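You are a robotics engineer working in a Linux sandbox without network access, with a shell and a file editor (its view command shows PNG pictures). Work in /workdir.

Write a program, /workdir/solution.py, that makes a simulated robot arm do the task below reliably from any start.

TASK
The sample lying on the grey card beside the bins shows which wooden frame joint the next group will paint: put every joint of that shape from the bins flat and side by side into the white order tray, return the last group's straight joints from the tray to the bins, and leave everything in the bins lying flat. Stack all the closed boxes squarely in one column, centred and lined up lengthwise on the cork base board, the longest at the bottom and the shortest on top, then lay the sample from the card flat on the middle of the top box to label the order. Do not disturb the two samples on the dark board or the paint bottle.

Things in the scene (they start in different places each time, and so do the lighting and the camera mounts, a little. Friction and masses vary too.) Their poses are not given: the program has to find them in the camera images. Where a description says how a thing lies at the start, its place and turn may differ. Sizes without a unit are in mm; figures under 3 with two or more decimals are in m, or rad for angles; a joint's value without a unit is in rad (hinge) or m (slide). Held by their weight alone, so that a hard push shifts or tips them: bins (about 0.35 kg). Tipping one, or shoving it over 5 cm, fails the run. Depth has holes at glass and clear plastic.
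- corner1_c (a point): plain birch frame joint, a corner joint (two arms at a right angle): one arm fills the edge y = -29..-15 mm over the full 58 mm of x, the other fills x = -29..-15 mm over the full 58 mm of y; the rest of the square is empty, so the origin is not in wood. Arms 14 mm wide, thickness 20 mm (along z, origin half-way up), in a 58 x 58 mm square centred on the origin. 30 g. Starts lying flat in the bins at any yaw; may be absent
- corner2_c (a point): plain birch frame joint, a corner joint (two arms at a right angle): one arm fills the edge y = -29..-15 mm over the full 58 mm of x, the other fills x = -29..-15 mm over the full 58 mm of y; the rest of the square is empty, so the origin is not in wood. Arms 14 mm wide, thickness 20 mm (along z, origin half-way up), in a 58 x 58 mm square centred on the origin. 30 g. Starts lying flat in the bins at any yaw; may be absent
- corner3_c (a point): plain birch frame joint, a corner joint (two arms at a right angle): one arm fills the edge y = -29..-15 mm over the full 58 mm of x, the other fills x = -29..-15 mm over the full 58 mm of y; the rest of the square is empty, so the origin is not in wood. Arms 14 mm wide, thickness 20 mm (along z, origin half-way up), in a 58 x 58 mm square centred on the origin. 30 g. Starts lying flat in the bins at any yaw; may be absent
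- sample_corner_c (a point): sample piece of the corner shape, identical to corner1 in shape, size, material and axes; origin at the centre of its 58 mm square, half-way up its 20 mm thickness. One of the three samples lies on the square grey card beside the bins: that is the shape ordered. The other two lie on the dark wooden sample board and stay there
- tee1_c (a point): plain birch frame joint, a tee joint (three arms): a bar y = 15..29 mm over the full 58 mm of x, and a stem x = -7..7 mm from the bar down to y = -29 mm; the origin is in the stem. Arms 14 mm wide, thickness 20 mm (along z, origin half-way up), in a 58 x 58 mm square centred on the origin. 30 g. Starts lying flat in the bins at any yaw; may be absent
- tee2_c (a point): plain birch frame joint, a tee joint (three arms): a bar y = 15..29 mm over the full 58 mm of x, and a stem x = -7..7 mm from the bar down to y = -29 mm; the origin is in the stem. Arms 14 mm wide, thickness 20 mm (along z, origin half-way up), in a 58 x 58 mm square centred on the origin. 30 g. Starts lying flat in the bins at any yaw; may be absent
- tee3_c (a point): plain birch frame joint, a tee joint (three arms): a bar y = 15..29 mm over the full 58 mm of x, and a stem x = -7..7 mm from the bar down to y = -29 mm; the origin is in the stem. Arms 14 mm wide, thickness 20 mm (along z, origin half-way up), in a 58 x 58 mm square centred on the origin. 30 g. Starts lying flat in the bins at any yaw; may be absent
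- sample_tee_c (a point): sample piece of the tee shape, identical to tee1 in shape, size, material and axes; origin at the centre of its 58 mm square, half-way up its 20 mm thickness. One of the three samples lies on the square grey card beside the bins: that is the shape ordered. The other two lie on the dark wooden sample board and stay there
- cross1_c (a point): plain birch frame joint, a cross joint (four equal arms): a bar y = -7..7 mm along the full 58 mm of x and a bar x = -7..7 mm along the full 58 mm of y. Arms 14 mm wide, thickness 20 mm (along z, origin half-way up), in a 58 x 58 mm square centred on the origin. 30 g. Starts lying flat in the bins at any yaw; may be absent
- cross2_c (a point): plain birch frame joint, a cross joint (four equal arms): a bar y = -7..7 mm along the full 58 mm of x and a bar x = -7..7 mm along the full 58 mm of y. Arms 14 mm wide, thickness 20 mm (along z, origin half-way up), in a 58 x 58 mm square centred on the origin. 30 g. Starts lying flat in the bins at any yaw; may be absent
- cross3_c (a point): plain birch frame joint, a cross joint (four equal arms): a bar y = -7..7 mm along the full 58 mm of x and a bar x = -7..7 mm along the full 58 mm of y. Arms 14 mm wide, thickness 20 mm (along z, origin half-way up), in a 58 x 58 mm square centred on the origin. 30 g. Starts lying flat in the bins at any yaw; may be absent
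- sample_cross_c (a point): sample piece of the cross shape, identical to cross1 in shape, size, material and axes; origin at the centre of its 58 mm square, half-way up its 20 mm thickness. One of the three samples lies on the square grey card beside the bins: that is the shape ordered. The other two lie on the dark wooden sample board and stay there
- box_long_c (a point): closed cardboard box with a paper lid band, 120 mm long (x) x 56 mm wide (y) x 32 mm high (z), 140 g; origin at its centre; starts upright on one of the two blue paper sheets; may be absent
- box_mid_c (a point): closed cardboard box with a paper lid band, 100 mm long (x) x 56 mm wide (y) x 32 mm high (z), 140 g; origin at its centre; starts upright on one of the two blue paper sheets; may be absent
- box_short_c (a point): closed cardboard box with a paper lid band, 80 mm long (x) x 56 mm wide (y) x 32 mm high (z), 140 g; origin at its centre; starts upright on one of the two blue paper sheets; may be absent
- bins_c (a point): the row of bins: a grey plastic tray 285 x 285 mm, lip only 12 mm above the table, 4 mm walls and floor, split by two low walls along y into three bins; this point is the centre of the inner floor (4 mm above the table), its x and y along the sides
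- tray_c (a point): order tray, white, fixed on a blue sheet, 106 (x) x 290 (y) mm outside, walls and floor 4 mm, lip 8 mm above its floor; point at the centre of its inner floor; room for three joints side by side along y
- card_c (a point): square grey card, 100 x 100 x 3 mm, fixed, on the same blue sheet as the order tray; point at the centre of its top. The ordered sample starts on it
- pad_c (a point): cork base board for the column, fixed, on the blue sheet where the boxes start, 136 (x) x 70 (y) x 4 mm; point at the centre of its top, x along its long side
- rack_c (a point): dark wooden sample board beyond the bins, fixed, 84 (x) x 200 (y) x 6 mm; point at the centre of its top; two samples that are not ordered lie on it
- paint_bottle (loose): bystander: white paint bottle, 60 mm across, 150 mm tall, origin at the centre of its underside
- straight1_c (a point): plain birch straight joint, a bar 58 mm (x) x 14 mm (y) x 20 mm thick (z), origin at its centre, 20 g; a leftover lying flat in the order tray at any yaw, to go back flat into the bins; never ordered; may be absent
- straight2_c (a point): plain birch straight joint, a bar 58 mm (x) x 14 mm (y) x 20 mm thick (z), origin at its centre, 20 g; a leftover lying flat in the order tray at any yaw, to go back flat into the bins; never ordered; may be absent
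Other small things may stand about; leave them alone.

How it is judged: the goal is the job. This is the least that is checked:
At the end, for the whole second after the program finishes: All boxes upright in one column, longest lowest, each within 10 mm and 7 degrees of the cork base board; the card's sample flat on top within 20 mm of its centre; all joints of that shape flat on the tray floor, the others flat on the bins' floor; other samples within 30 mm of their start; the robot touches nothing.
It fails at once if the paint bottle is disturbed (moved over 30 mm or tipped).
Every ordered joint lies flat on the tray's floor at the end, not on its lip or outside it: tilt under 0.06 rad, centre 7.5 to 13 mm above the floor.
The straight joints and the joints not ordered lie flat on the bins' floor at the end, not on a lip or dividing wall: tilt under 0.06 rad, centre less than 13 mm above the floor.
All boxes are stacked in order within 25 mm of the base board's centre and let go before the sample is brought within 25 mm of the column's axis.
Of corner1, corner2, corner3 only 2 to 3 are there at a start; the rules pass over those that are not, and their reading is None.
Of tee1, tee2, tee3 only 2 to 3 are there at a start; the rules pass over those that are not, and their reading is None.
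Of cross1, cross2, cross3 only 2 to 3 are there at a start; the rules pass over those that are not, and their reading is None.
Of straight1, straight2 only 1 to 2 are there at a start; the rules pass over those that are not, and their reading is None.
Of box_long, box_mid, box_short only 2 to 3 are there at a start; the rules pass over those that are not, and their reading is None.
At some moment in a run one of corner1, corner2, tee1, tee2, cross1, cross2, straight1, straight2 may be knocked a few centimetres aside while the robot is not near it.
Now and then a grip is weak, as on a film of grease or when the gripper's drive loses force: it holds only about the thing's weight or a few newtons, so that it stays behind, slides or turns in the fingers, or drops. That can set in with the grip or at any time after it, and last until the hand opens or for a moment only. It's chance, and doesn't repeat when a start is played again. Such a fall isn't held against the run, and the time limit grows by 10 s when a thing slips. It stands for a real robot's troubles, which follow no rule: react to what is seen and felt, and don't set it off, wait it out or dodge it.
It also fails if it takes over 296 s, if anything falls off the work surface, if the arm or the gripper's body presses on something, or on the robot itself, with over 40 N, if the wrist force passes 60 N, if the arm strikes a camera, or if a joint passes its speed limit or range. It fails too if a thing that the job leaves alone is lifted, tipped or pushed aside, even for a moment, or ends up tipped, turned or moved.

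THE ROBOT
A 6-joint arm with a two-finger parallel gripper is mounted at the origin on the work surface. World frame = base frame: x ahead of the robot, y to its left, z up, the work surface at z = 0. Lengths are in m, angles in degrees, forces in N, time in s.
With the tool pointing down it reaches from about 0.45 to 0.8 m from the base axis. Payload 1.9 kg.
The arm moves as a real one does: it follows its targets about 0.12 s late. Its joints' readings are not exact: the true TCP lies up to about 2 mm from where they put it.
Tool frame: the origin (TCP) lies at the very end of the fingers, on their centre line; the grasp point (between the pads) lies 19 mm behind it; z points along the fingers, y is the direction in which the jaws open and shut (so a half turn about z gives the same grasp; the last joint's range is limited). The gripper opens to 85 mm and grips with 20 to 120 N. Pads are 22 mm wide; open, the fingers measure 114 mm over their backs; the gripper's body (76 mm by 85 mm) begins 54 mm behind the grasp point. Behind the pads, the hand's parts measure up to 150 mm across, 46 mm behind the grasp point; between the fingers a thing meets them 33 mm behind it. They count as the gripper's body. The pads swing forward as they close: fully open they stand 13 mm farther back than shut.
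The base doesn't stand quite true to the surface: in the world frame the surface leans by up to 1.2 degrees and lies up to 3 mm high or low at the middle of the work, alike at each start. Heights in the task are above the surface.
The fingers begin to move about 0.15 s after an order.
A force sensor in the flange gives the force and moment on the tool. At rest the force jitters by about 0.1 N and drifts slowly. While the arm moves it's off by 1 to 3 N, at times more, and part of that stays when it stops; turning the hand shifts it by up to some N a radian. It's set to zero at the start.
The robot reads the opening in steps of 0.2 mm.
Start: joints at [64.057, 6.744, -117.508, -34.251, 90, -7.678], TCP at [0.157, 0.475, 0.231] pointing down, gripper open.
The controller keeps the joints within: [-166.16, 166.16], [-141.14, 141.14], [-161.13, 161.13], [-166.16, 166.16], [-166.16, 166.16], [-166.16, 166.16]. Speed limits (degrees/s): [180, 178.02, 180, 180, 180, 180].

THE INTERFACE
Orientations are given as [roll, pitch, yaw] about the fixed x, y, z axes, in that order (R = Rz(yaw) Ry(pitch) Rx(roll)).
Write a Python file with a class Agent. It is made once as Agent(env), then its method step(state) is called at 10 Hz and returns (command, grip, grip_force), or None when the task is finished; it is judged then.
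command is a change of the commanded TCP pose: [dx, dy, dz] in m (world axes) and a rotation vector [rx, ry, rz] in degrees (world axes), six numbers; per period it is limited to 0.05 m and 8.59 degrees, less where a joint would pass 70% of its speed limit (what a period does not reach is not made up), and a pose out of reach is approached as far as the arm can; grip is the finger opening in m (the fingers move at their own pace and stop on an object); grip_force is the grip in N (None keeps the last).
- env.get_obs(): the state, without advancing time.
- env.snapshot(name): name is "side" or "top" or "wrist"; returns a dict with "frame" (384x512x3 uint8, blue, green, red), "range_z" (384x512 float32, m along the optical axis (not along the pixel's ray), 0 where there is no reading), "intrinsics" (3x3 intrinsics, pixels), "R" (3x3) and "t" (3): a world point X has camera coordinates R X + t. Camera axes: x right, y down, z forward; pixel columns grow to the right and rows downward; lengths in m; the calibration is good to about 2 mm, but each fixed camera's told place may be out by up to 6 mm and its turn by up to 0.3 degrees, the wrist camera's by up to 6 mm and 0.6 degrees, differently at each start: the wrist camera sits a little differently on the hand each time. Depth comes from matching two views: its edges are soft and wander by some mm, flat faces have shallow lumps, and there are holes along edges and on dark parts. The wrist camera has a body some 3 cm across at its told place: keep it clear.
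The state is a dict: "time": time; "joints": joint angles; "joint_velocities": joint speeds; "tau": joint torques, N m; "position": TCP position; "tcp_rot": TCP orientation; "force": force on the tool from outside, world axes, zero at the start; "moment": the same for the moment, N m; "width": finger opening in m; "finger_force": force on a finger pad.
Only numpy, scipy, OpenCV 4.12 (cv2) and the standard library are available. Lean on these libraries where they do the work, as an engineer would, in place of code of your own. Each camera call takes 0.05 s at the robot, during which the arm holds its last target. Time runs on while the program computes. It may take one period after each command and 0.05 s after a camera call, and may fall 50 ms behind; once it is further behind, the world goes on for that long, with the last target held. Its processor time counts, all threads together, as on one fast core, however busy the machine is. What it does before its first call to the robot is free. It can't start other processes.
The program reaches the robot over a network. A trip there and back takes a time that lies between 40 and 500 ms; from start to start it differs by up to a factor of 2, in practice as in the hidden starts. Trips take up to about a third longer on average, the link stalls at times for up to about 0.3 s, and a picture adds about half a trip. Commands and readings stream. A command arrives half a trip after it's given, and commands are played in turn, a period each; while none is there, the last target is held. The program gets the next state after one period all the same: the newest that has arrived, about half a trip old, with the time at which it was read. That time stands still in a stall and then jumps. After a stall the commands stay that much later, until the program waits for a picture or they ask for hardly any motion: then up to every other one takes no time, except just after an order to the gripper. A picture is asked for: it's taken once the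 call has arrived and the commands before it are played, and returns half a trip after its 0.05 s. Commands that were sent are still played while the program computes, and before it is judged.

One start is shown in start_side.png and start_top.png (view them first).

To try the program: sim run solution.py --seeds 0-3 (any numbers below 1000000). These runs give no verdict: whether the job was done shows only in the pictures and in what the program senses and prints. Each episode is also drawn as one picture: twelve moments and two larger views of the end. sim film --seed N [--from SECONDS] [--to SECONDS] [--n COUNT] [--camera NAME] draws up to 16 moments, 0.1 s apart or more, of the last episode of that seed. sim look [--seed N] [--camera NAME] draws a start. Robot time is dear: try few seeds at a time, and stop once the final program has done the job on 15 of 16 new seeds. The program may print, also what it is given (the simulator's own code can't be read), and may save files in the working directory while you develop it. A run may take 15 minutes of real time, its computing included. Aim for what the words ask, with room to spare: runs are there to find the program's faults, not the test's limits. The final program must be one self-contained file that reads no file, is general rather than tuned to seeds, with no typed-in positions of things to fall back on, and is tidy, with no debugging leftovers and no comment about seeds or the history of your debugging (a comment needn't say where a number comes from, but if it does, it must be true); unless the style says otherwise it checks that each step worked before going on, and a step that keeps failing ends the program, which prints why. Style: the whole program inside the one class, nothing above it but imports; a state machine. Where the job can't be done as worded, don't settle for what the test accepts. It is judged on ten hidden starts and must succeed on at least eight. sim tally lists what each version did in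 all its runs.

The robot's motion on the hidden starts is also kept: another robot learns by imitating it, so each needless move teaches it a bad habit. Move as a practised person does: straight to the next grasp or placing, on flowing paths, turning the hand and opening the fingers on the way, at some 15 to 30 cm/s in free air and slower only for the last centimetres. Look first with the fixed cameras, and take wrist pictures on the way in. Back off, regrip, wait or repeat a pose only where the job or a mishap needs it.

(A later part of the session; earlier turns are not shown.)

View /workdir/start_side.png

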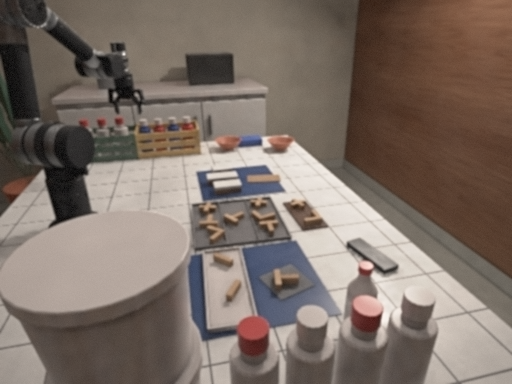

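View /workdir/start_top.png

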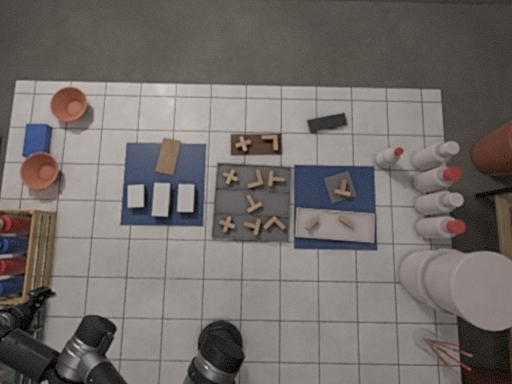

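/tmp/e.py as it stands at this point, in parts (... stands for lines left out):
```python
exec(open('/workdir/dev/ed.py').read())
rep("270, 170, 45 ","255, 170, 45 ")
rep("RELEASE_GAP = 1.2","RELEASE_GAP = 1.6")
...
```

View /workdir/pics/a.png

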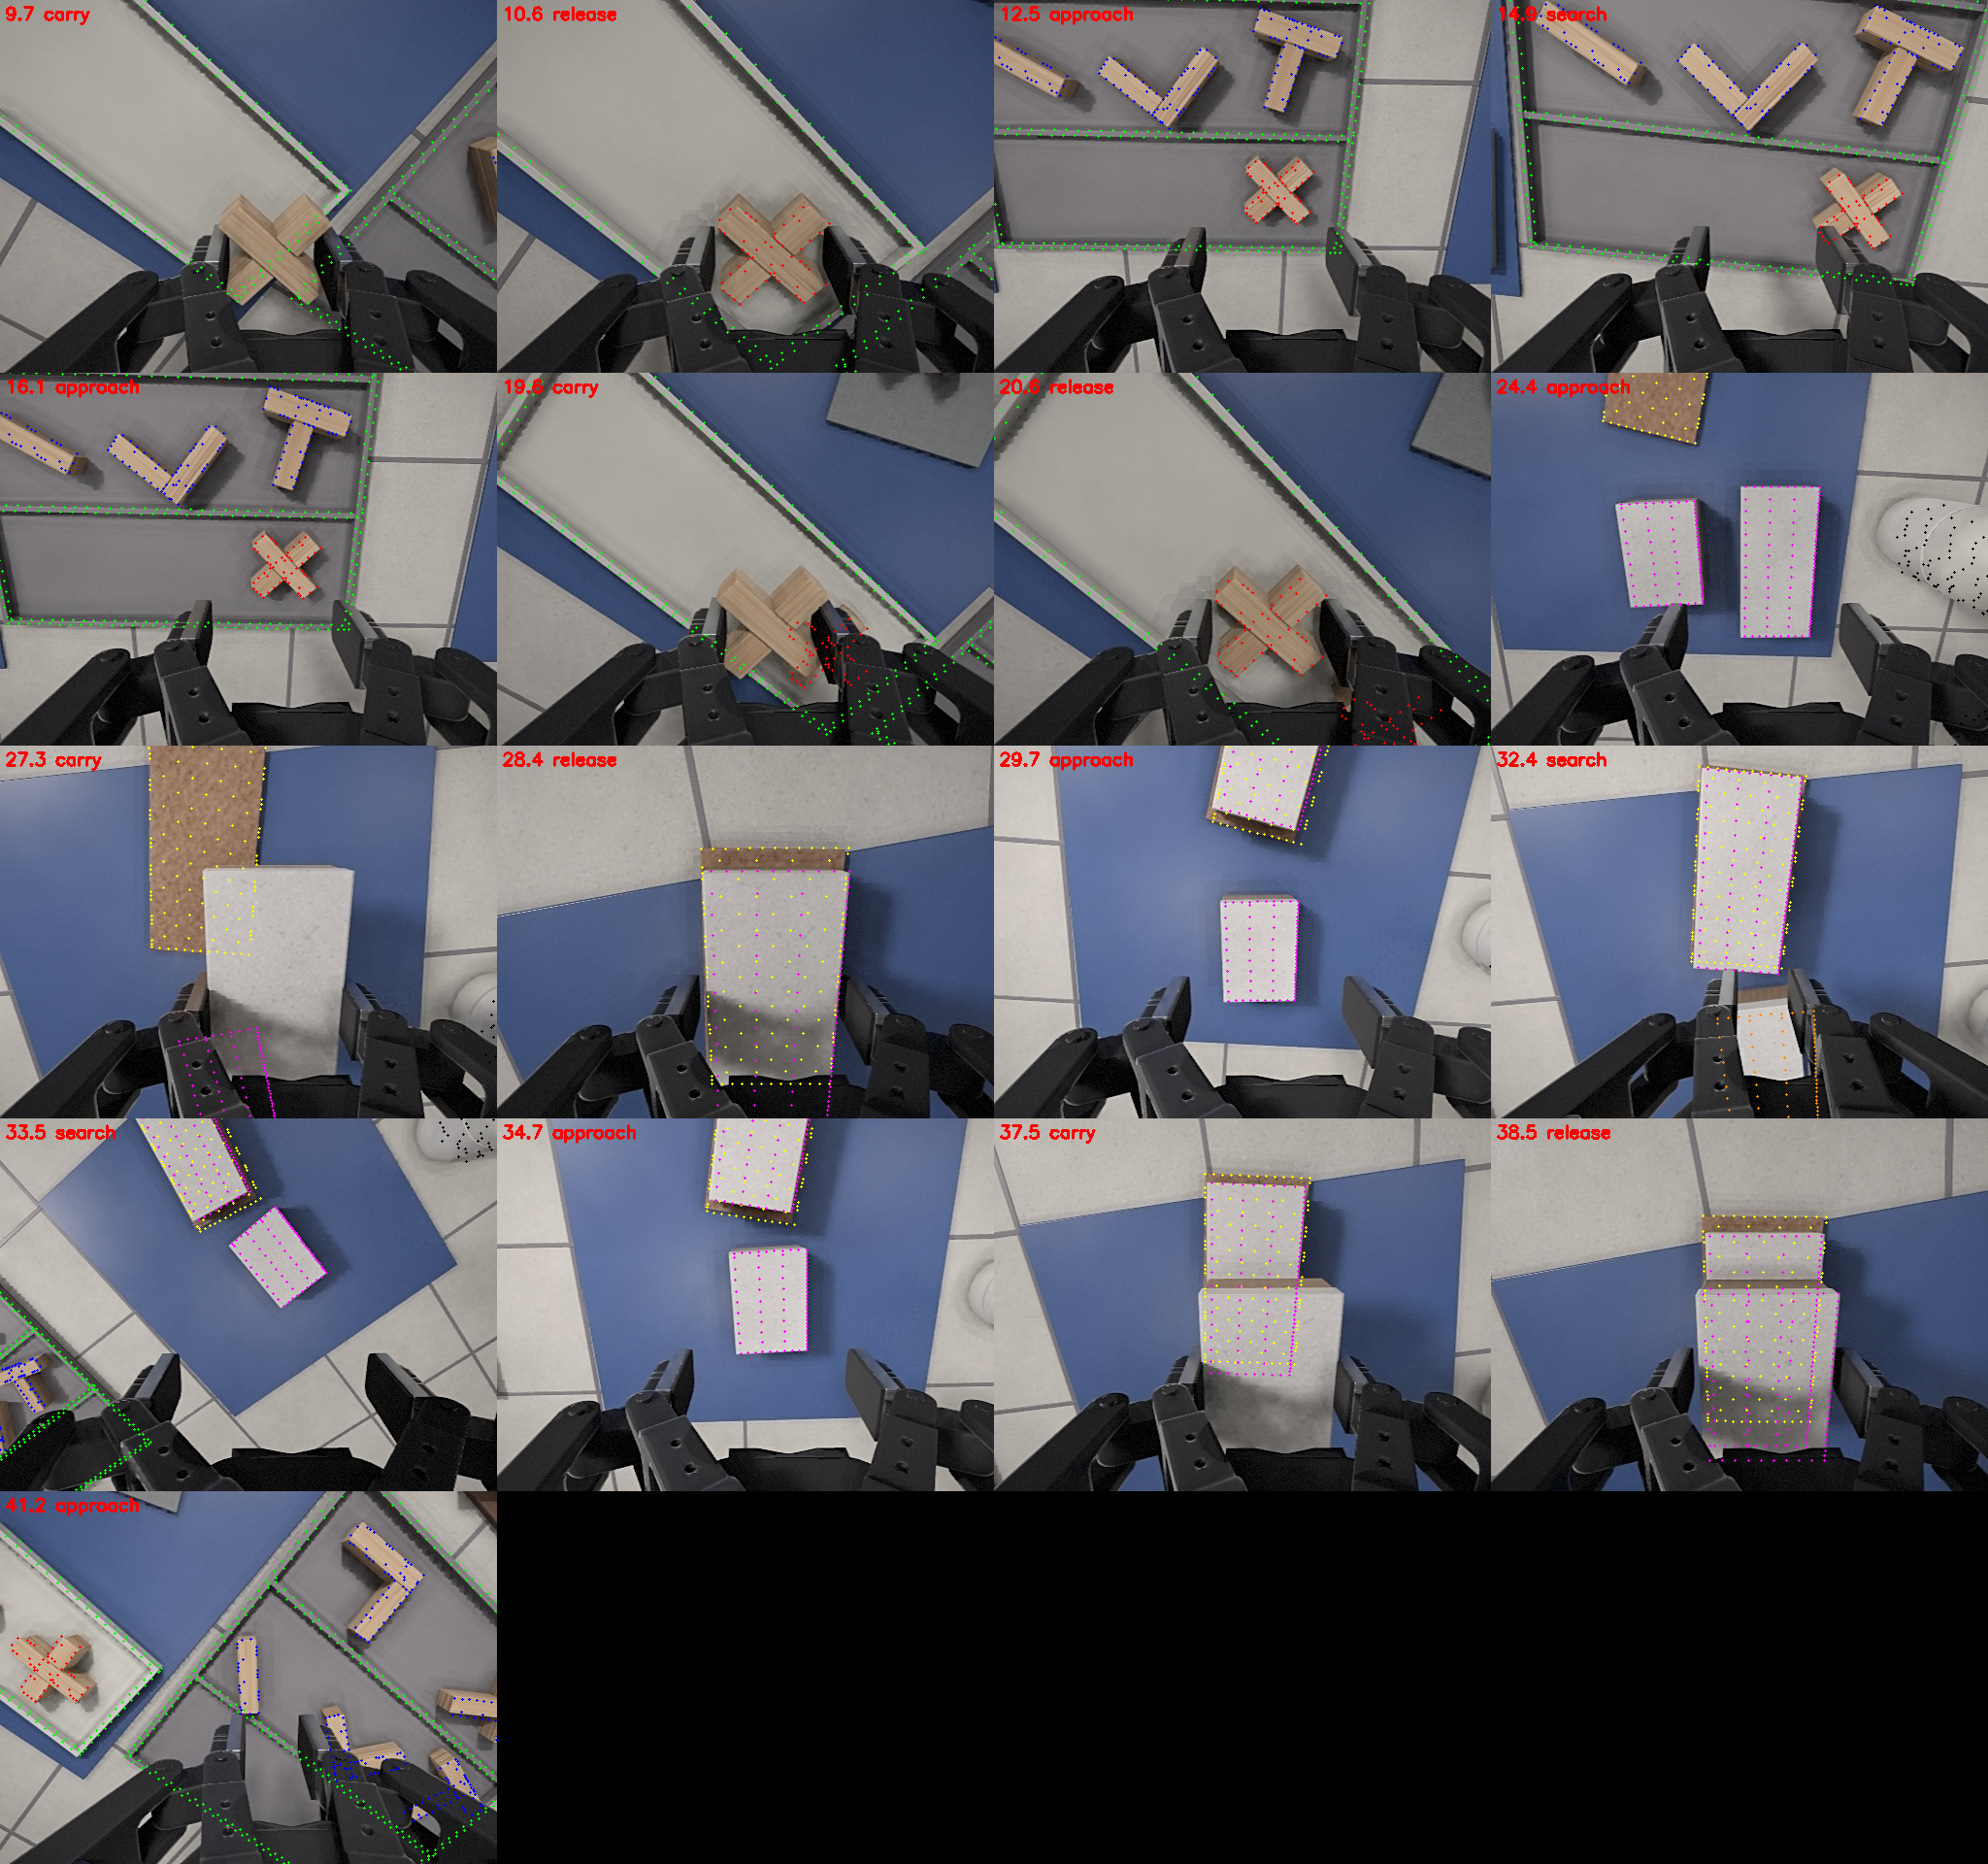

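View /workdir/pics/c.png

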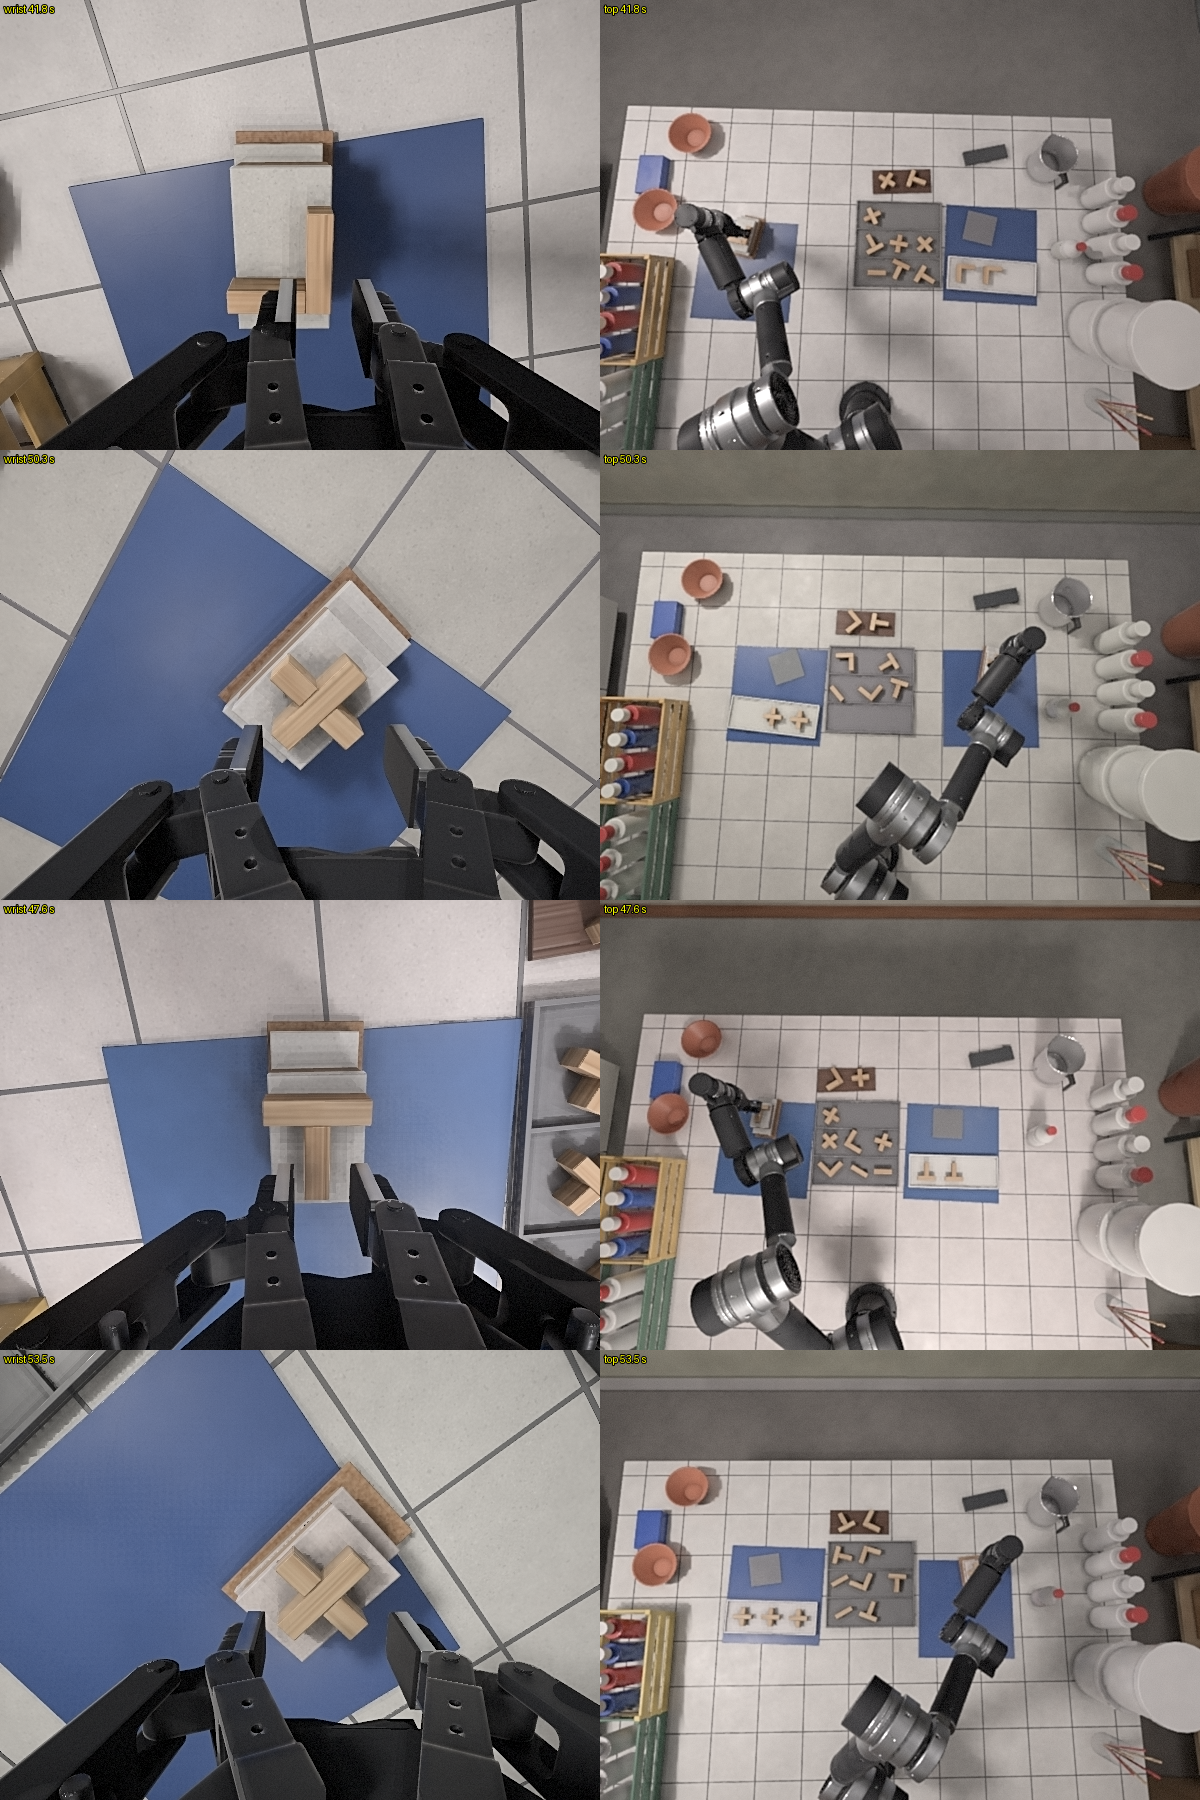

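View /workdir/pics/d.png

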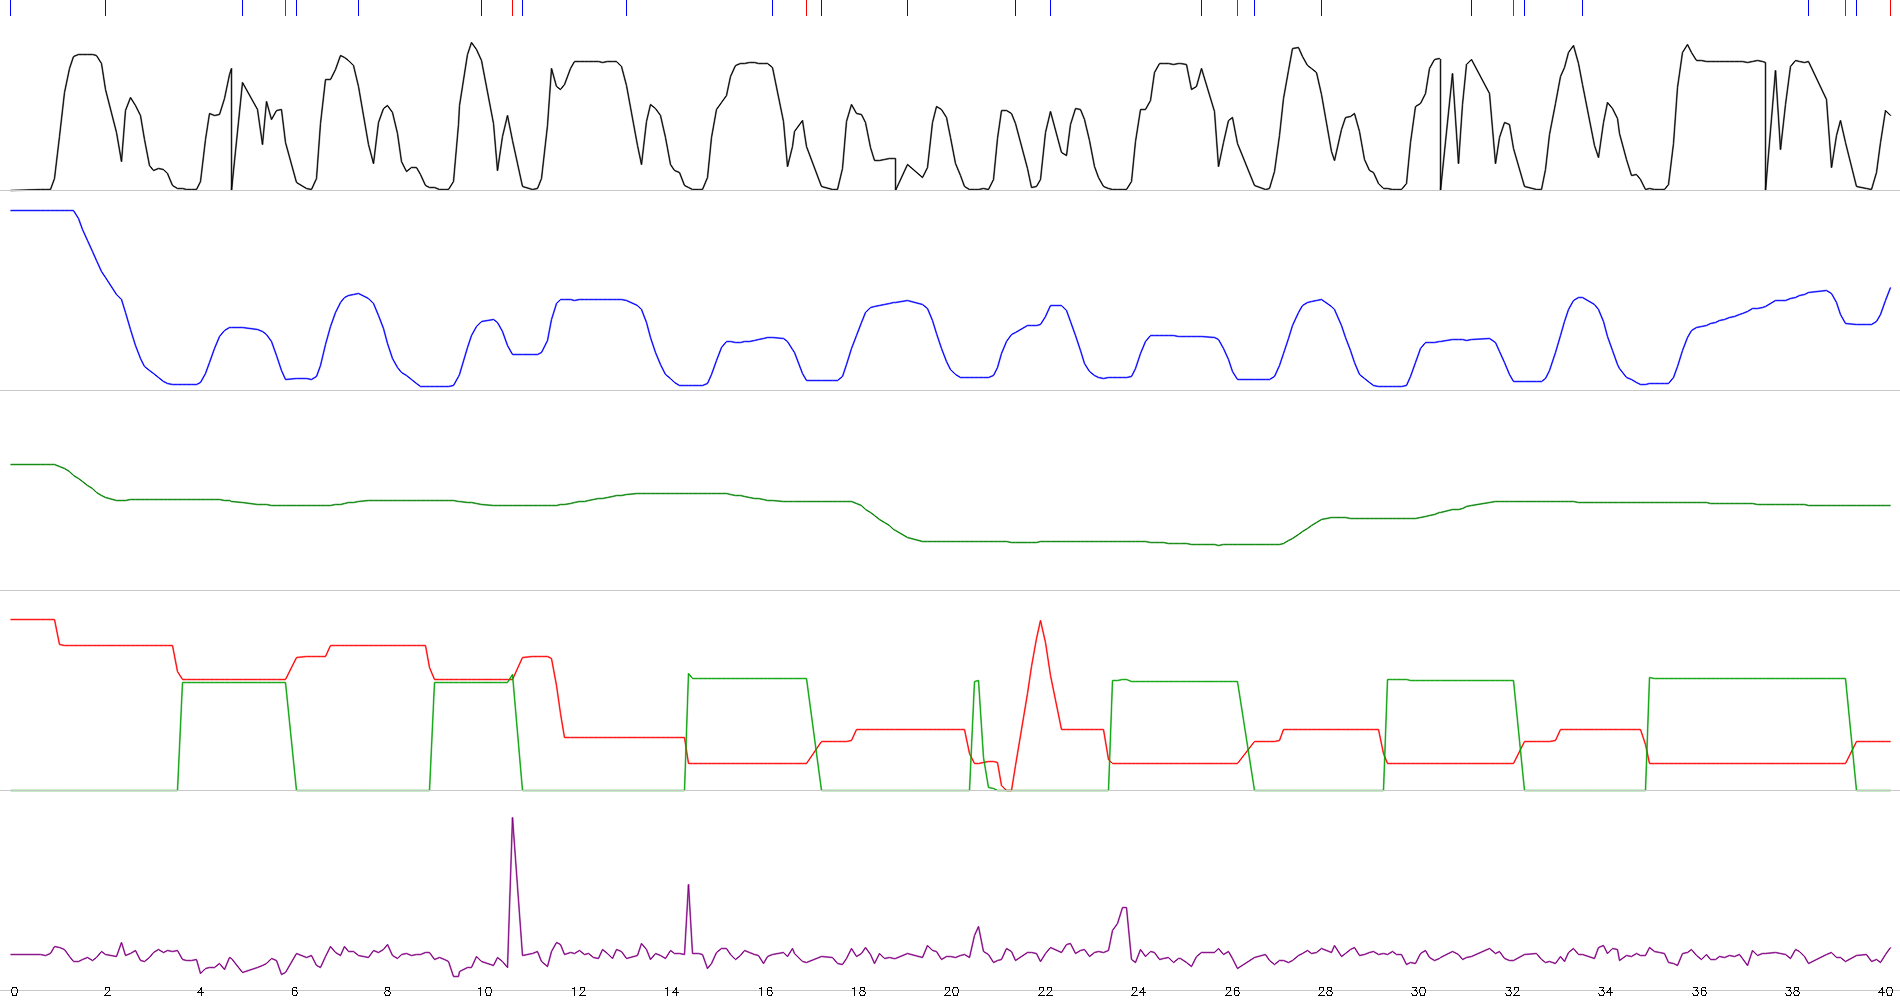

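```bash
cd /workdir; export OMP_NUM_THREADS=1 OPENBLAS_NUM_THREADS=1; cp solution.py dev/v1.py.bak; cat > /tmp/e.py <<'E'
exec(open('/workdir/dev/ed.py').read())
rep("import leastsq","import leastsq, minimize")
# ---- approach / carry
rep('''        lift, arrival = self.swing(self.grip.pose, self.top_of(part) + self.LOOK_HEIGHT, 0)
        self.descend(self.grip.pose[2], self.grip.depth + 5, arrival - 3)
''','''        entry = self.along_fingers(self.grip.pose, self.grip.depth + 5)
        lift, arrival = self.swing(self.grip.pose + entry, self.top_of(part) + self.LOOK_HEIGHT, 0)
        self.descend(self.grip.pose, entry, arrival - 3)
''')
rep("self.descend(goal[2], 6, arrival - 3)","self.descend(goal, self.vertical(9), arrival - 3)")
cut("    def descend(self","    def steer",'''    def descend(self, goal, entry, start):
        """Queue the way down to the goal; the last stretch, from goal + entry, is taken slowly."""
        end = self.stroke(goal + entry - self.end_pose(), self.CLIMB_SPEED, start)
        self.stroke(-entry, self.TOUCH_SPEED, end - 3, ramp=0.3)

''')
rep("def profile(self, change, speed):","def profile(self, change, speed, ramp=0.15):")
rep("np.sqrt(length / self.ACCELERATION)), 1.5 * self.PERIOD)","np.sqrt(length / self.ACCELERATION)), ramp)")
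rep('''    def stroke(self, change, speed, start=0):
        return self.blend(np.outer(self.profile(change, speed), change), start)''','''    def stroke(self, change, speed, start=0, ramp=0.15):
        return self.blend(np.outer(self.profile(change, speed, ramp), change), start)''')
rep("255, 170, 45 ","255, 170, 55 ")
cut("    def rise(self","    def skyline",'''    def along_fingers(self, pose, length):
        return np.r_[self.matrix_of(pose)[:3, 2] * length, 0, 0, 0]

    def rise(self, height):
        """Start backing out along the fingers."""
        self.stroke(self.along_fingers(self.pose, max(height, 0)), self.CLIMB_SPEED)

''')
rep("lift = int(np.argmax(heights >= skyline[0] + 2))","clear = max(skyline[0] + 2, self.pose[2] + 10 * (self.job.status == \"held\"))\n        lift = int(np.argmax(heights >= min(clear, levels[0] - 1)))")
rep('''        if any(p.status == "lost" for p in self.parts):
            return "search"
        if all(self.done(p) for p in self.parts):
            return "finish"
        self.job = self.next_job()
''','''        if all(self.done(p) for p in self.parts):
            return "finish"
        troubled = [p for status in ("lost", "standing") for p in self.parts if p.status == status]
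        self.job = troubled[0] if troubled else self.next_job()
''')
rep('''return "topple" if self.job.status == "standing" else "approach"''','''return {"lost": "search", "standing": "topple"}.get(self.job.status, "approach")''')
rep("MAX_TRIES = 7","MAX_TRIES = 14          # approaches, searches and pushes spent on one part")
rep('''        if part.seen_in is view and part.status != "standing" and not self.done(part):''','''        if part.seen_in is view and part.status in ("flat", "tilted") and not self.done(part):''')
rep('''        elif part.status == "unsure" or part.seen_in is not view:''','''        elif part.seen_in is not view:''')
cut("    def search(self","    def finish",'''    def search(self):
        """Look for a lost part: from here, from above its last trace, and with the arm out of the top camera's way."""
        part = self.job
        self.opening = max(self.opening, 30 if self.grip is None else self.grip.opening)
        for height, aside in ((None, False), (125, False), (200, False), (200, True), (125, False)):
            if height is not None:
                trace = part.pose[:2, 3]
                if aside:
                    trace = max((f.pose[:2, 3] for f in (self.tray, self.board)), key=lambda p: np.linalg.norm(p - trace))
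                yaw = np.clip(self.pose[3], self.bearing(trace) - 100, self.bearing(trace) + 100)
                vantage = trace - 35 * self.planar(0, 0, yaw)[:2, 0]
                vantage *= np.clip(np.linalg.norm(vantage), 420, 780) / np.linalg.norm(vantage)
                goal = np.array([*vantage, self.top_shift[2] + height, yaw, 0, 0])
                self.swing(goal, goal[2], 0)
            yield from self.follow()
            for camera in ("wrist", "top"):
                self.observe(self.look(camera))
                if part.status != "lost":
                    return "choose"
        return self.give_up(f"cannot find the {self.label(part)}")

    def topple(self):
        """Push a part that stands on edge over, with the back of the shut fingers."""
        part = self.job
        start, push = self.plan_push(part)
        if start is None:
            return self.give_up(f"the {self.label(part)} stands on edge and there is no room to push it over")
        self.opening = 0
        _, arrival = self.swing(start, start[2] + 30, 0)
        self.descend(start, self.vertical(15), arrival - 2)
        if (yield from self.follow(watch=self.contact_watch())):
            yield from self.recoil()
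        else:
            self.stroke(push, 90)
            rest = np.array(self.reading["force"])
            yield from self.follow(watch=lambda: np.linalg.norm(self.reading["force"] - rest) > self.CONTACT_FORCE)
            self.brake()
            self.stroke(self.vertical(45), self.CLIMB_SPEED)
            yield from self.follow(3)
        part.status = "lost"
        part.pose[:2, 3] += push[:2] / 2
        return "choose"

''')
rep('''        self.stroke(self.vertical(max(0, self.skyline(self.pose[None, :2])[0] + 50 - self.end_pose()[2])), self.SPEED)
        return "search"''','''        self.opening = self.grip.opening
        self.stroke(self.vertical(max(0, self.skyline(self.pose[None, :2])[0] + 50 - self.end_pose()[2])), self.CLIMB_SPEED)
        return "choose"''')
rep("forearm_end[2] > 130","forearm_end[2] > 110")
# ---- grasps
cut("    def plan_grasp","    def plan_place",'''    def grasp_options(self, part):
        """(cost, hand frame in the part's frame, width, depth) of every way to take the part."""
        boxed, tilted = part.kind in self.BOXES, part.status == "tilted"
        depths = (20, 13) if boxed else (5, 3) if part.kind == "rolled" else (15, 9, 6)
        for x, y, yaw, width, lean, cost in self.GRASPS["box" if boxed else part.kind]:
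            # On a sloping part the hand may stand more upright than the part does.
            up = part.pose[2, :3] @ self.planar(0, 0, yaw)[:3, :3]
            slope = np.degrees(np.arctan2(up[0], up[2]))
            leans = [lean] if not tilted else [lean + slope] if lean else [0, slope / 2, np.clip(slope, -35, 35)]
            for rank, depth in enumerate(depths):
                for pitch in leans:
                    frame = self.planar(x, y, yaw, self.THICKNESS[part.kind] / 2 - depth) @ self.turn("y", pitch)
                    frame = frame @ self.planar(0, 0, 0, -self.setback(width))
                    for flip in (0, 180):
                        yield cost + 2 * rank + abs(pitch - lean) / 15, frame @ self.planar(0, 0, flip), width, depth

    def plan_grasp(self, part):
        """The best trade of room for the fingers, balance of the part and little turning of the hand."""
        points = self.obstacles(part, part.pose[:3, 3])
        yaw_now = self.end_pose()[3]
        options = []
        for cost, frame, width, depth in self.grasp_options(part):
            pose = self.pose_of(part.pose @ frame)
            cost += abs(pose[3] - yaw_now) / 110 + abs(pose[3] - self.bearing(pose)) / 220
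            options.append((cost, pose, frame, width, depth))
        best = None
        for cost, pose, frame, width, depth in sorted(options, key=lambda option: option[0]):
            if best is not None and best.score > 6 - cost:
                break
            if np.linalg.norm(pose[4:]) > self.MAX_LEAN + 4 or not self.reachable(pose):
                continue
            hand = part.pose @ frame
            for margin in (8, 6, 4):
                opening = width + 2 * margin
                if hand[2, 3] - self.fingertip_reach(hand, opening, width) < part.floor + 1.5:
                    continue
                room = min(margin, self.room(points, hand, self.hand_solids(opening, width)))
                score = min(room, 6) + 2 * min(room, 3) - 6 - cost
                if best is None or score > best.score:
                    best = SimpleNamespace(score=score, room=room, pose=pose, hold=np.linalg.inv(frame),
                                           width=width, opening=opening, depth=depth)
        return best

    def fingertip_reach(self, hand, opening, width):
        """How far the lowest corner of the fingers lies below the TCP."""
        return np.abs(hand[2, :3]) @ (11, opening / 2 + 8, -self.setback(width))

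    def plan_push(self, part):
        """Where to set the fingers beside a standing part, and the push that fells it onto the freest side."""
        points = self.obstacles(part, part.pose[:3, 3])
        top = part.cloud[:, 2].max()
        crest = part.cloud[part.cloud[:, 2] > top - 10, :2].mean(axis=0)
        best = (-np.inf, None, None)
        for way in part.ways:
            yaw = self.bearing(crest) + self.wrap(self.bearing(way) - 90 - self.bearing(crest), 180)
            near_face = np.percentile((part.cloud[:, :2] - crest) @ way, 2)
            start = np.array([*crest + (near_face - 17) * way, top - 12, yaw, 0, 0])
            push = np.array([*way * (10 + 0.65 * (top - part.floor)), 0, 0, 0, 0])
            room = min(self.room(points, self.matrix_of(start + share * push), self.hand_solids(0, 0))
                       for share in (0, 0.5, 1))
            landing = np.linalg.norm(points[:, :2] - crest - 40 * way, axis=1) < 45
            crowding = (points[landing, 2] - part.floor).clip(0).sum()
            if room > 3 and self.reachable(start) and -crowding > best[0]:
                best = (-crowding, start, push)
        return best[1:]

''')
cut("        pose = self.pose_of(target @ np.linalg.inv(hold))","        near = points[(np.linalg",'''        square = self.pose_of(target @ np.linalg.inv(hold))
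        lean = np.linalg.norm(square[4:])
        for limit in (self.MAX_LEAN, 18):
            # What the hand cannot lean, the part tips down by itself when it is let go.
            pose = np.r_[square[:4], square[4:] * min(1, limit / max(lean, 1e-6))]
            hand = self.matrix_of(pose)
            pose[:2] += target[:2, 3] - (hand @ hold)[:2, 3]
            fingertips = self.fingertip_reach(hand, self.release_opening(width), width) + 1
            pose[2] = floor + max(self.hang(part, hold, pose), fingertips) + self.RELEASE_GAP
            if lean - limit < 25 + 30 * (limit == self.MAX_LEAN) and self.reachable(pose):
                break
        else:
            return pose, -np.inf
''')
rep("ranked = ranked[gap[ranked] > 9][:200 if self.is_leaning(self.hold) else 40]","ranked = ranked[gap[ranked] > 9][:count]")
rep("def bin_spots(self, part, points, here, yaw_now):","def bin_spots(self, part, points, here, yaw_now, count):")
rep("tiers = [(self.bin_spots(part, points, here, yaw_now), 2.5)]","spots = self.bin_spots(part, points, here, yaw_now, 600)\n            tiers = [(spots[:30], 4), (spots, 2)]")
cut("    @staticmethod\n    def is_leaning","    def try_spot")
rep("        yaw_now = start[3] + self.yaw_of(hold) - self.yaw_of(fixture.pose)","        yaw_now = start[3] - self.pose_of(np.linalg.inv(hold))[3] - self.yaw_of(fixture.pose)")
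# ---- tracking
rep('''        if part.status == "standing":
            part.status = "lost" if view.close else part.status
            return
''','')
rep('''part.status not in ("held", "lost") and self.in_sight''','''part.status in ("flat", "tilted", "unsure") and self.in_sight''')
rep('''        part.status = "unsure" if not view.close else "flat" if found.level else "tilted"
''','''        part.status = "flat" if found.level else "tilted"
        if not view.close:
            # From above, a part can be trusted to lie flat only if there is nothing near for it to rest on.
            solid = [(self.OUTLINE[part.kind], -self.THICKNESS[part.kind] / 2)]
            free = self.room(self.obstacles(part, part.pose[:3, 3]), part.pose, solid) > 4
            if not free or part.kind == "straight" or part.fixture is self.board:
                part.status = "unsure"
''')
rep('''                self.report(f"found the {self.label(part)} {shift:.0f} mm from its last place ({part.status})")
''','''                self.report(f"found the {self.label(part)} {shift:.0f} mm from its last place ({part.status})")
        for part in lost:
            if part.status == "lost":
                self.trace_lost(view, part)

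    def trace_lost(self, view, part):
        """Take the nearest thing of no flat outline for a lost part; seen from close by, it may stand on edge."""
        boxed = part.kind in self.BOXES
        blobs = [b for b in self.blobs(view, boxed, self.in_reach(view.points)) if len(b) > (100 if boxed else 30)]
        if not blobs:
            return
        cloud = min(blobs, key=lambda b: np.linalg.norm(b[:, :2].mean(axis=0) - part.pose[:2, 3]))
        centre, part.floor = cloud.mean(axis=0), self.top_shift[2] + 4
        part.pose = self.planar(*centre[:2], 0, centre[2])
        if not view.close or not 10 < self.local(view.hand, centre)[0] < 120:
            return
        (_, _), size, angle = cv2.minAreaRect(cloud[:, :2].astype(np.float32))
        way = self.planar(0, 0, angle)[:2, int(np.argmin(size))]
        thickness = self.THICKNESS[part.kind]
        if min(size) < thickness + 14 and np.percentile(cloud[:, 2], 97) > part.floor + thickness + 12:
            part.status, part.cloud, part.ways, part.seen_in = "standing", cloud, [way, -way], view
            if boxed:
                # A box comes to lie upright when it is pushed on its lid.
                pixels = self.pixels(view, cloud).round().astype(int)
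                warmth = view.warmth[pixels[:, 1], pixels[:, 0]]
                part.ways = [way * np.sign(np.cov(cloud[:, :2] @ way, warmth)[0, 1])]
            self.report(f"the {self.label(part)} stands on edge")
''')
rep('''        u, v, depth = view.lens @ self.local(view.pose, part.pose[:3, 3])
        rows, columns = view.warmth.shape
        return 20 < u / depth < columns - 20 and 20 < v / depth < rows - 20
''','''        (u, v), (rows, columns) = self.pixels(view, part.pose[:3, 3]), view.warmth.shape
        return 20 < u < columns - 20 and 20 < v < rows - 20
''')
rep('''    def sample_plane(self''','''    def pixels(self, view, points):
        rays = self.local(view.pose, points) @ view.lens.T
        return rays[..., :2] / rays[..., 2:]

    def sample_plane(self''')
rep('''    def rim_of(self, part):
''','''    def rim_of(self, part):
        if part.status == "standing":
            return part.cloud
''')
cut("    def check_hold","    # ------------------------------------------------------------------ shape fitting",'''    def check_hold(self, view):
        """Measure how the part sits in the fingers.  Returns False if it is not there."""
        part, old = self.job, self.hold
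        frame = view.hand @ old @ self.planar(0, 0, 0, self.THICKNESS[part.kind] / 2)
        found = self.fit(view, (part.kind,), frame, 12, (0,), [], part.kind)
        hold = np.linalg.inv(view.hand) @ found.face if found.good and found.seen > 0.3 else self.fit_turned(view, part)
        if hold is None:
            return False
        # Between the pads a part can only slide, and turn about the line that joins them.
        pitch = Rotation.from_matrix(hold[:3, :3] @ old[:3, :3].T).as_rotvec(degrees=True)[1]
        slide = (hold[:3, 3] - old[:3, 3]) * [1, 0, 1]
        self.dbg = (pitch, slide, found.seen, found.good)
        if abs(pitch) > 3 or np.linalg.norm(slide) > 2:
            self.report(f"the {self.label(part)} has slid {np.linalg.norm(slide):.0f} mm "
                        f"and turned {pitch:.0f} degrees in the fingers")
            self.hold = self.turn("y", pitch * (abs(pitch) > 2)) @ old
            self.hold[:3, 3] = old[:3, 3] + slide
        return True

    def fit_turned(self, view, part):
        """Hold of a part that has swung far round in the fingers, from all of it that shows; None if none does."""
        shows = (view.brightness > 0.3) if part.kind in self.BOXES else (view.warmth > self.WOOD)
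        points = view.points[::3, ::3][shows[::3, ::3] & (view.points[::3, ::3, 2] > self.top_shift[2] + 17)]
        points = self.local(view.hand, points[~self.explained(points, self.known(), 4)])
        corners = self.corners(part.kind, self.hold)
        points = points[(points[:, 1] > corners[:, 1].min()) & (points[:, 1] < corners[:, 1].max())
                        & (np.hypot(points[:, 0], points[:, 2]) < np.abs(corners[:, 0]).max() + 25) & (points[:, 2] < 45)]
        if len(points) < 40:
            return None
        points = points[::len(points) // 120 + 1]
        to_camera = self.mount[:3, 3] - points
        in_front = points + 4 * to_camera / np.linalg.norm(to_camera, axis=1, keepdims=True)
        pivot = self.planar(0, 0, 0, self.setback(self.grip.width) + self.grip.depth / 2)

        def hold_at(pitch, x, z):
            return self.planar(x, 0, 0, z) @ pivot @ self.turn("y", pitch) @ np.linalg.inv(pivot) @ self.hold

        def misfit(change):
            local = self.local(hold_at(*change), np.array([points, in_front]))
            depth = np.maximum(self.distance(self.OUTLINE[part.kind], local), np.abs(local[..., 2]) - self.THICKNESS[part.kind] / 2)
            return (np.abs(depth[0]).clip(max=6) + (-depth[1]).clip(0, 6)).mean() + 0.03 * np.hypot(*change[1:])

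        starts = sorted(((pitch, 0, z) for pitch in range(-100, 101, 10) for z in (0, -8)), key=misfit)[:3]
        best = min((minimize(misfit, start, method="Nelder-Mead", options={
            "initial_simplex": start + np.eye(4, 3) * (8, 4, 4), "xatol": 0.5, "fatol": 0.02}) for start in starts),
            key=lambda result: result.fun)
        return hold_at(*best.x) if best.fun < 2.5 else None

''')
rep('''        if boxed:
            mask = (height > 26) & (np.abs(warmth) < self.WOOD) & (brightness > 0.4)
''','''        if boxed and view.close:
            mask = (height > 18) & (brightness > 0.2)
        elif boxed:
            mask = (height > 26) & (np.abs(warmth) < self.WOOD) & (brightness > 0.4)
''')
rep("        mask &= region & (height < 135)\n","        mask &= region & (height < 135)\n        if view.close:\n            mask &= self.local(view.hand, points)[..., 2] < -4\n")
cut("                frame = self.planar(*points[near, :2].mean","                points = points[~near]",'''                for frame in self.faces(view, points[near]):
                    found = self.fit(view, kinds, frame, 28, range(0, 360, 10), self.known() + results)
                    own = self.belongs(points, found, 4 if view.close else 8)
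                    if found.good and found.seen > 0.55 and own.sum() >= least / 2:
                        results.append(found)
                        near = own
                        break
''')
rep('''    def fit(self, view''','''    def faces(self, view, points):
        """Frames on the largest upward faces among the points; the top camera is too coarse to show a slope."""
        frame = self.planar(*points[:, :2].mean(axis=0), 0, np.percentile(points[:, 2], 70))
        if not view.close:
            yield frame
            return
        for _ in range(3):
            face = self.fit_plane(points, frame, 1.2)
            on_face = np.abs(self.local(face, points)[:, 2]) < 2
            if on_face.sum() < 12:
                return
            face[:3, 3] = points[on_face].mean(axis=0)
            yield face
            points = points[~on_face]
            if len(points) < 20:
                return

    def fit(self, view''')
cut("        local = self.local(frame, points)\n        if expected is None","        # Evidence per cell",'''        if expected is not None:
            local = self.local(frame, points)
            face = (self.distance(self.OUTLINE[expected], local) < 5) & (np.abs(local[..., 2]) < 10)
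            face &= (warmth > self.WOOD) | boxed
            if view.close and face.sum() > 25:
                frame = self.fit_plane(points[face], frame, 1)
                points, warmth, _ = self.sample_plane(view, frame, half, 2)
            elif face.sum() > 100:
                frame = frame @ self.planar(0, 0, 0, np.percentile(local[face, 2], 65))

''')
rep("normals[np.abs(normals[:, 2]) < 0.65]","normals[np.abs(normals[:, 2]) < 0.5]")
rep('''        ground = points[(around > (3 if view.close else 8)) & (around < 20) & (height < -9), 2]
''','''        around = (around > (3 if view.close else 8)) & (around < 20)
        ground = points[around & (points[..., 2] < face[2, 3] + thickness / 2 - 9), 2]
''')
rep('''        return SimpleNamespace(kind=kind, pose=pose, face=face''','''        if boxed:
            good = good and (warmth[core & there] < self.WOOD).sum() > 0.6 * (core & there).sum()
        return SimpleNamespace(kind=kind, pose=pose, face=face''')
rep('''        local = self.local(thing.pose, points)
        within''','''        if getattr(thing, "status", None) == "standing":
            return cKDTree(thing.cloud).query(points)[0] < margin + 3
        local = self.local(thing.pose, points)
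        within''')
save()
E
python3 /tmp/e.py; python3 dev/off2.py | tail -20
cat > dev/wrap_drop.py <<'E'
# forced mid-air drops, to exercise the recovery
exec(open('/workdir/dev/wrap.py').read())
Log=Agent
class Agent(Log):
    def step(s,st):
        r=Log.step(s,st)
        if not hasattr(s,'rng'): s.rng=np.random.default_rng(int(abs(s.mount_error[0])*1e4));s.when=None;s.open=0
        if r is None: return r
        if s.running.__name__=='carry' and not hasattr(s.job,'forced'):
            s.job.forced=True
            s.when=int(s.rng.integers(4,max(6,len(s.queue)-7))) if s.rng.random()<.8 else None
        if s.when is not None:
            s.when-=1
            if s.when<=0: s.when=None;s.open=1;print('   forced drop of',s.job.kind,s.pose[:3].round())
        if s.open:
            s.open-=1;return r[0],(s.grip.width+14)/1000,r[2]
        return r
E
time sim run dev/wrap_drop.py --seeds 6-9
```

```text
    straight [ 440.35 -426.66   15.88] 25.18294366111115 6.5 [0.9 1.  0. ] True
    cross [ 433.39 -187.08   13.76] 21.823329479592594 4.3 [0.89 1.   0.  ] True
None 0.91 12
None 0.64 12
None 2.08 12
None 1.52 10
None 0.45 12
None 0.55 13
None 0.56 12
    straight [ 719.83 -135.67   19.94] 24.506977563645837 5.3 [0.01 1.   0.  ] False
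None 1.47 13
None 1.14 11
None 1.02 12
None 0.54 12
None 1.32 13
None 1.89 13
    long box [487.13 282.41  18.92] 35.332421390720995 4.0 [0.97 0.99 0.11] True
None 1.21 13
seed 6: ran (32.71 s, 0.36 s of it while the program computed)
  peaks (forces smoothed over 0.04 s; joint_speed as a share of its limit): {'wrist_N': 6.11, 'joint_speed': 0.3}
  printed:
      0.0 s  to move: long box, short box, mid box, sample, cross, cross, straight
       forced drop of long box [464. 312.  51.]
      5.0 s  the long box fell out of the fingers
      6.4 s  found the long box 22 mm from its last place (flat)
     11.1 s  long box set down
       forced drop of mid box [448. 222.  64.]
     15.6 s  the mid box fell out of the fingers
     17.5 s  found the mid box 35 mm from its last place (flat)
     22.2 s  found the corner 61 mm from its last place (flat)
     22.4 s  mid box set down
       forced drop of short box [545. 335. 109.]
     27.0 s  the short box has slid 9 mm and turned 91 degrees in the fingers
     27.3 s  the short box fell out of the fingers
     31.1 s  the short box stands on edge
     31.4 s  giving up: the short box stands on edge and there is no room to push it over
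    /workdir/data/run_1799220438628.pkl
seed 7: ran (60.89 s, 0.27 s of it while the program computed)
  peaks (forces smoothed over 0.04 s; joint_speed as a share of its limit): {'wrist_N': 5.22, 'joint_speed': 0.55}
  printed:
      0.0 s  to move: mid box, short box, cross, cross, sample, cross, straight, straight
      7.2 s  straight set down
       forced drop of cross [475.  48.  59.]
     13.0 s  the cross fell out of the fingers
     13.4 s  found the cross 20 mm from its last place (unsure)
       forced drop of straight [454.  91.  60.]
     17.4 s  the straight fell out of the fingers
     17.8 s  found the rolled 76 mm from its last place (tilted)
     23.7 s  cross set down
     28.7 s  the straight has slid 3 mm and turned -1 degrees in the fingers
     30.0 s  straight set down
     36.1 s  cross set down
       forced drop of cross [515. 180.  61.]
     41.0 s  the cross fell out of the fingers
     41.4 s  found the cross 32 mm from its last place (tilted)
     47.0 s  cross set down
       forced drop of mid box [ 549. -347.   71.]
     53.0 s  the mid box has slid 8 mm and turned 0 degrees in the fingers
     53.4 s  the mid box fell out of the fingers
     59.2 s  the mid box stands on edge
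     59.5 s  giving up: the mid box stands on edge and there is no room to push it over
    /workdir/data/run_1799220537608.pkl
seed 8: ran (64.35 s, 0.34 s of it while the program computed)
  peaks (forces smoothed over 0.04 s; joint_speed as a share of its limit): {'wrist_N': 4.95, 'joint_speed': 0.69}
  printed:
      0.0 s  to move: long box, mid box, tee, tee, sample, straight
       forced drop of long box [544. 409.  54.]
      5.0 s  the long box has slid 7 mm and turned 0 degrees in the fingers
      5.4 s  the long box fell out of the fingers
      8.9 s  found the long box 604 mm from its last place (unsure)
     15.8 s  long box set down
       forced drop of mid box [494. 317.  76.]
     20.2 s  the mid box fell out of the fingers
     20.5 s  the cross has moved
     20.5 s  found the mid box 34 mm from its last place (unsure)
     26.8 s  mid box set down
     33.5 s  tee set down
     39.0 s  straight set down
       forced drop of tee [ 467. -112.   57.]
     43.6 s  the tee fell out of the fingers
     44.2 s  found the tee 26 mm from its last place (tilted)
     49.5 s  tee set down
       forced drop of tee [579. -46.  78.]
     55.6 s  the sample fell out of the fingers
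     55.9 s  found the sample 9 mm from its last place (unsure)
     62.2 s  sample set down
     62.9 s  job done; boxes and sample off the board's centre by 3.0, 2.3, 0.6 mm
    /workdir/data/run_1799220562073.pkl
seed 9: ran (17.05 s, 0.34 s of it while the program computed)
  peaks (forces smoothed over 0.04 s; joint_speed as a share of its limit): {'wrist_N': 5.43, 'joint_speed': 0.31}
  printed:
      0.0 s  to move: long box, mid box, sample, tee, tee, straight, straight
      6.5 s  long box set down
       forced drop of mid box [528. 354.  84.]
     10.8 s  the mid box fell out of the fingers
     15.5 s  the mid box stands on edge
     15.7 s  giving up: the mid box stands on edge and there is no room to push it over
    /workdir/data/run_1799220405630.pkl
seed 6 drawn, picture: /workdir/pics/film_27_6.png
seed 7 drawn, picture: /workdir/pics/film_27_7.png
seed 8 drawn, picture: /workdir/pics/film_27_8.png
seed 9 drawn, picture: /workdir/pics/film_27_9.png
4 run

real	4m22.305s
user	0m0.065s
sys	0m0.028s
```

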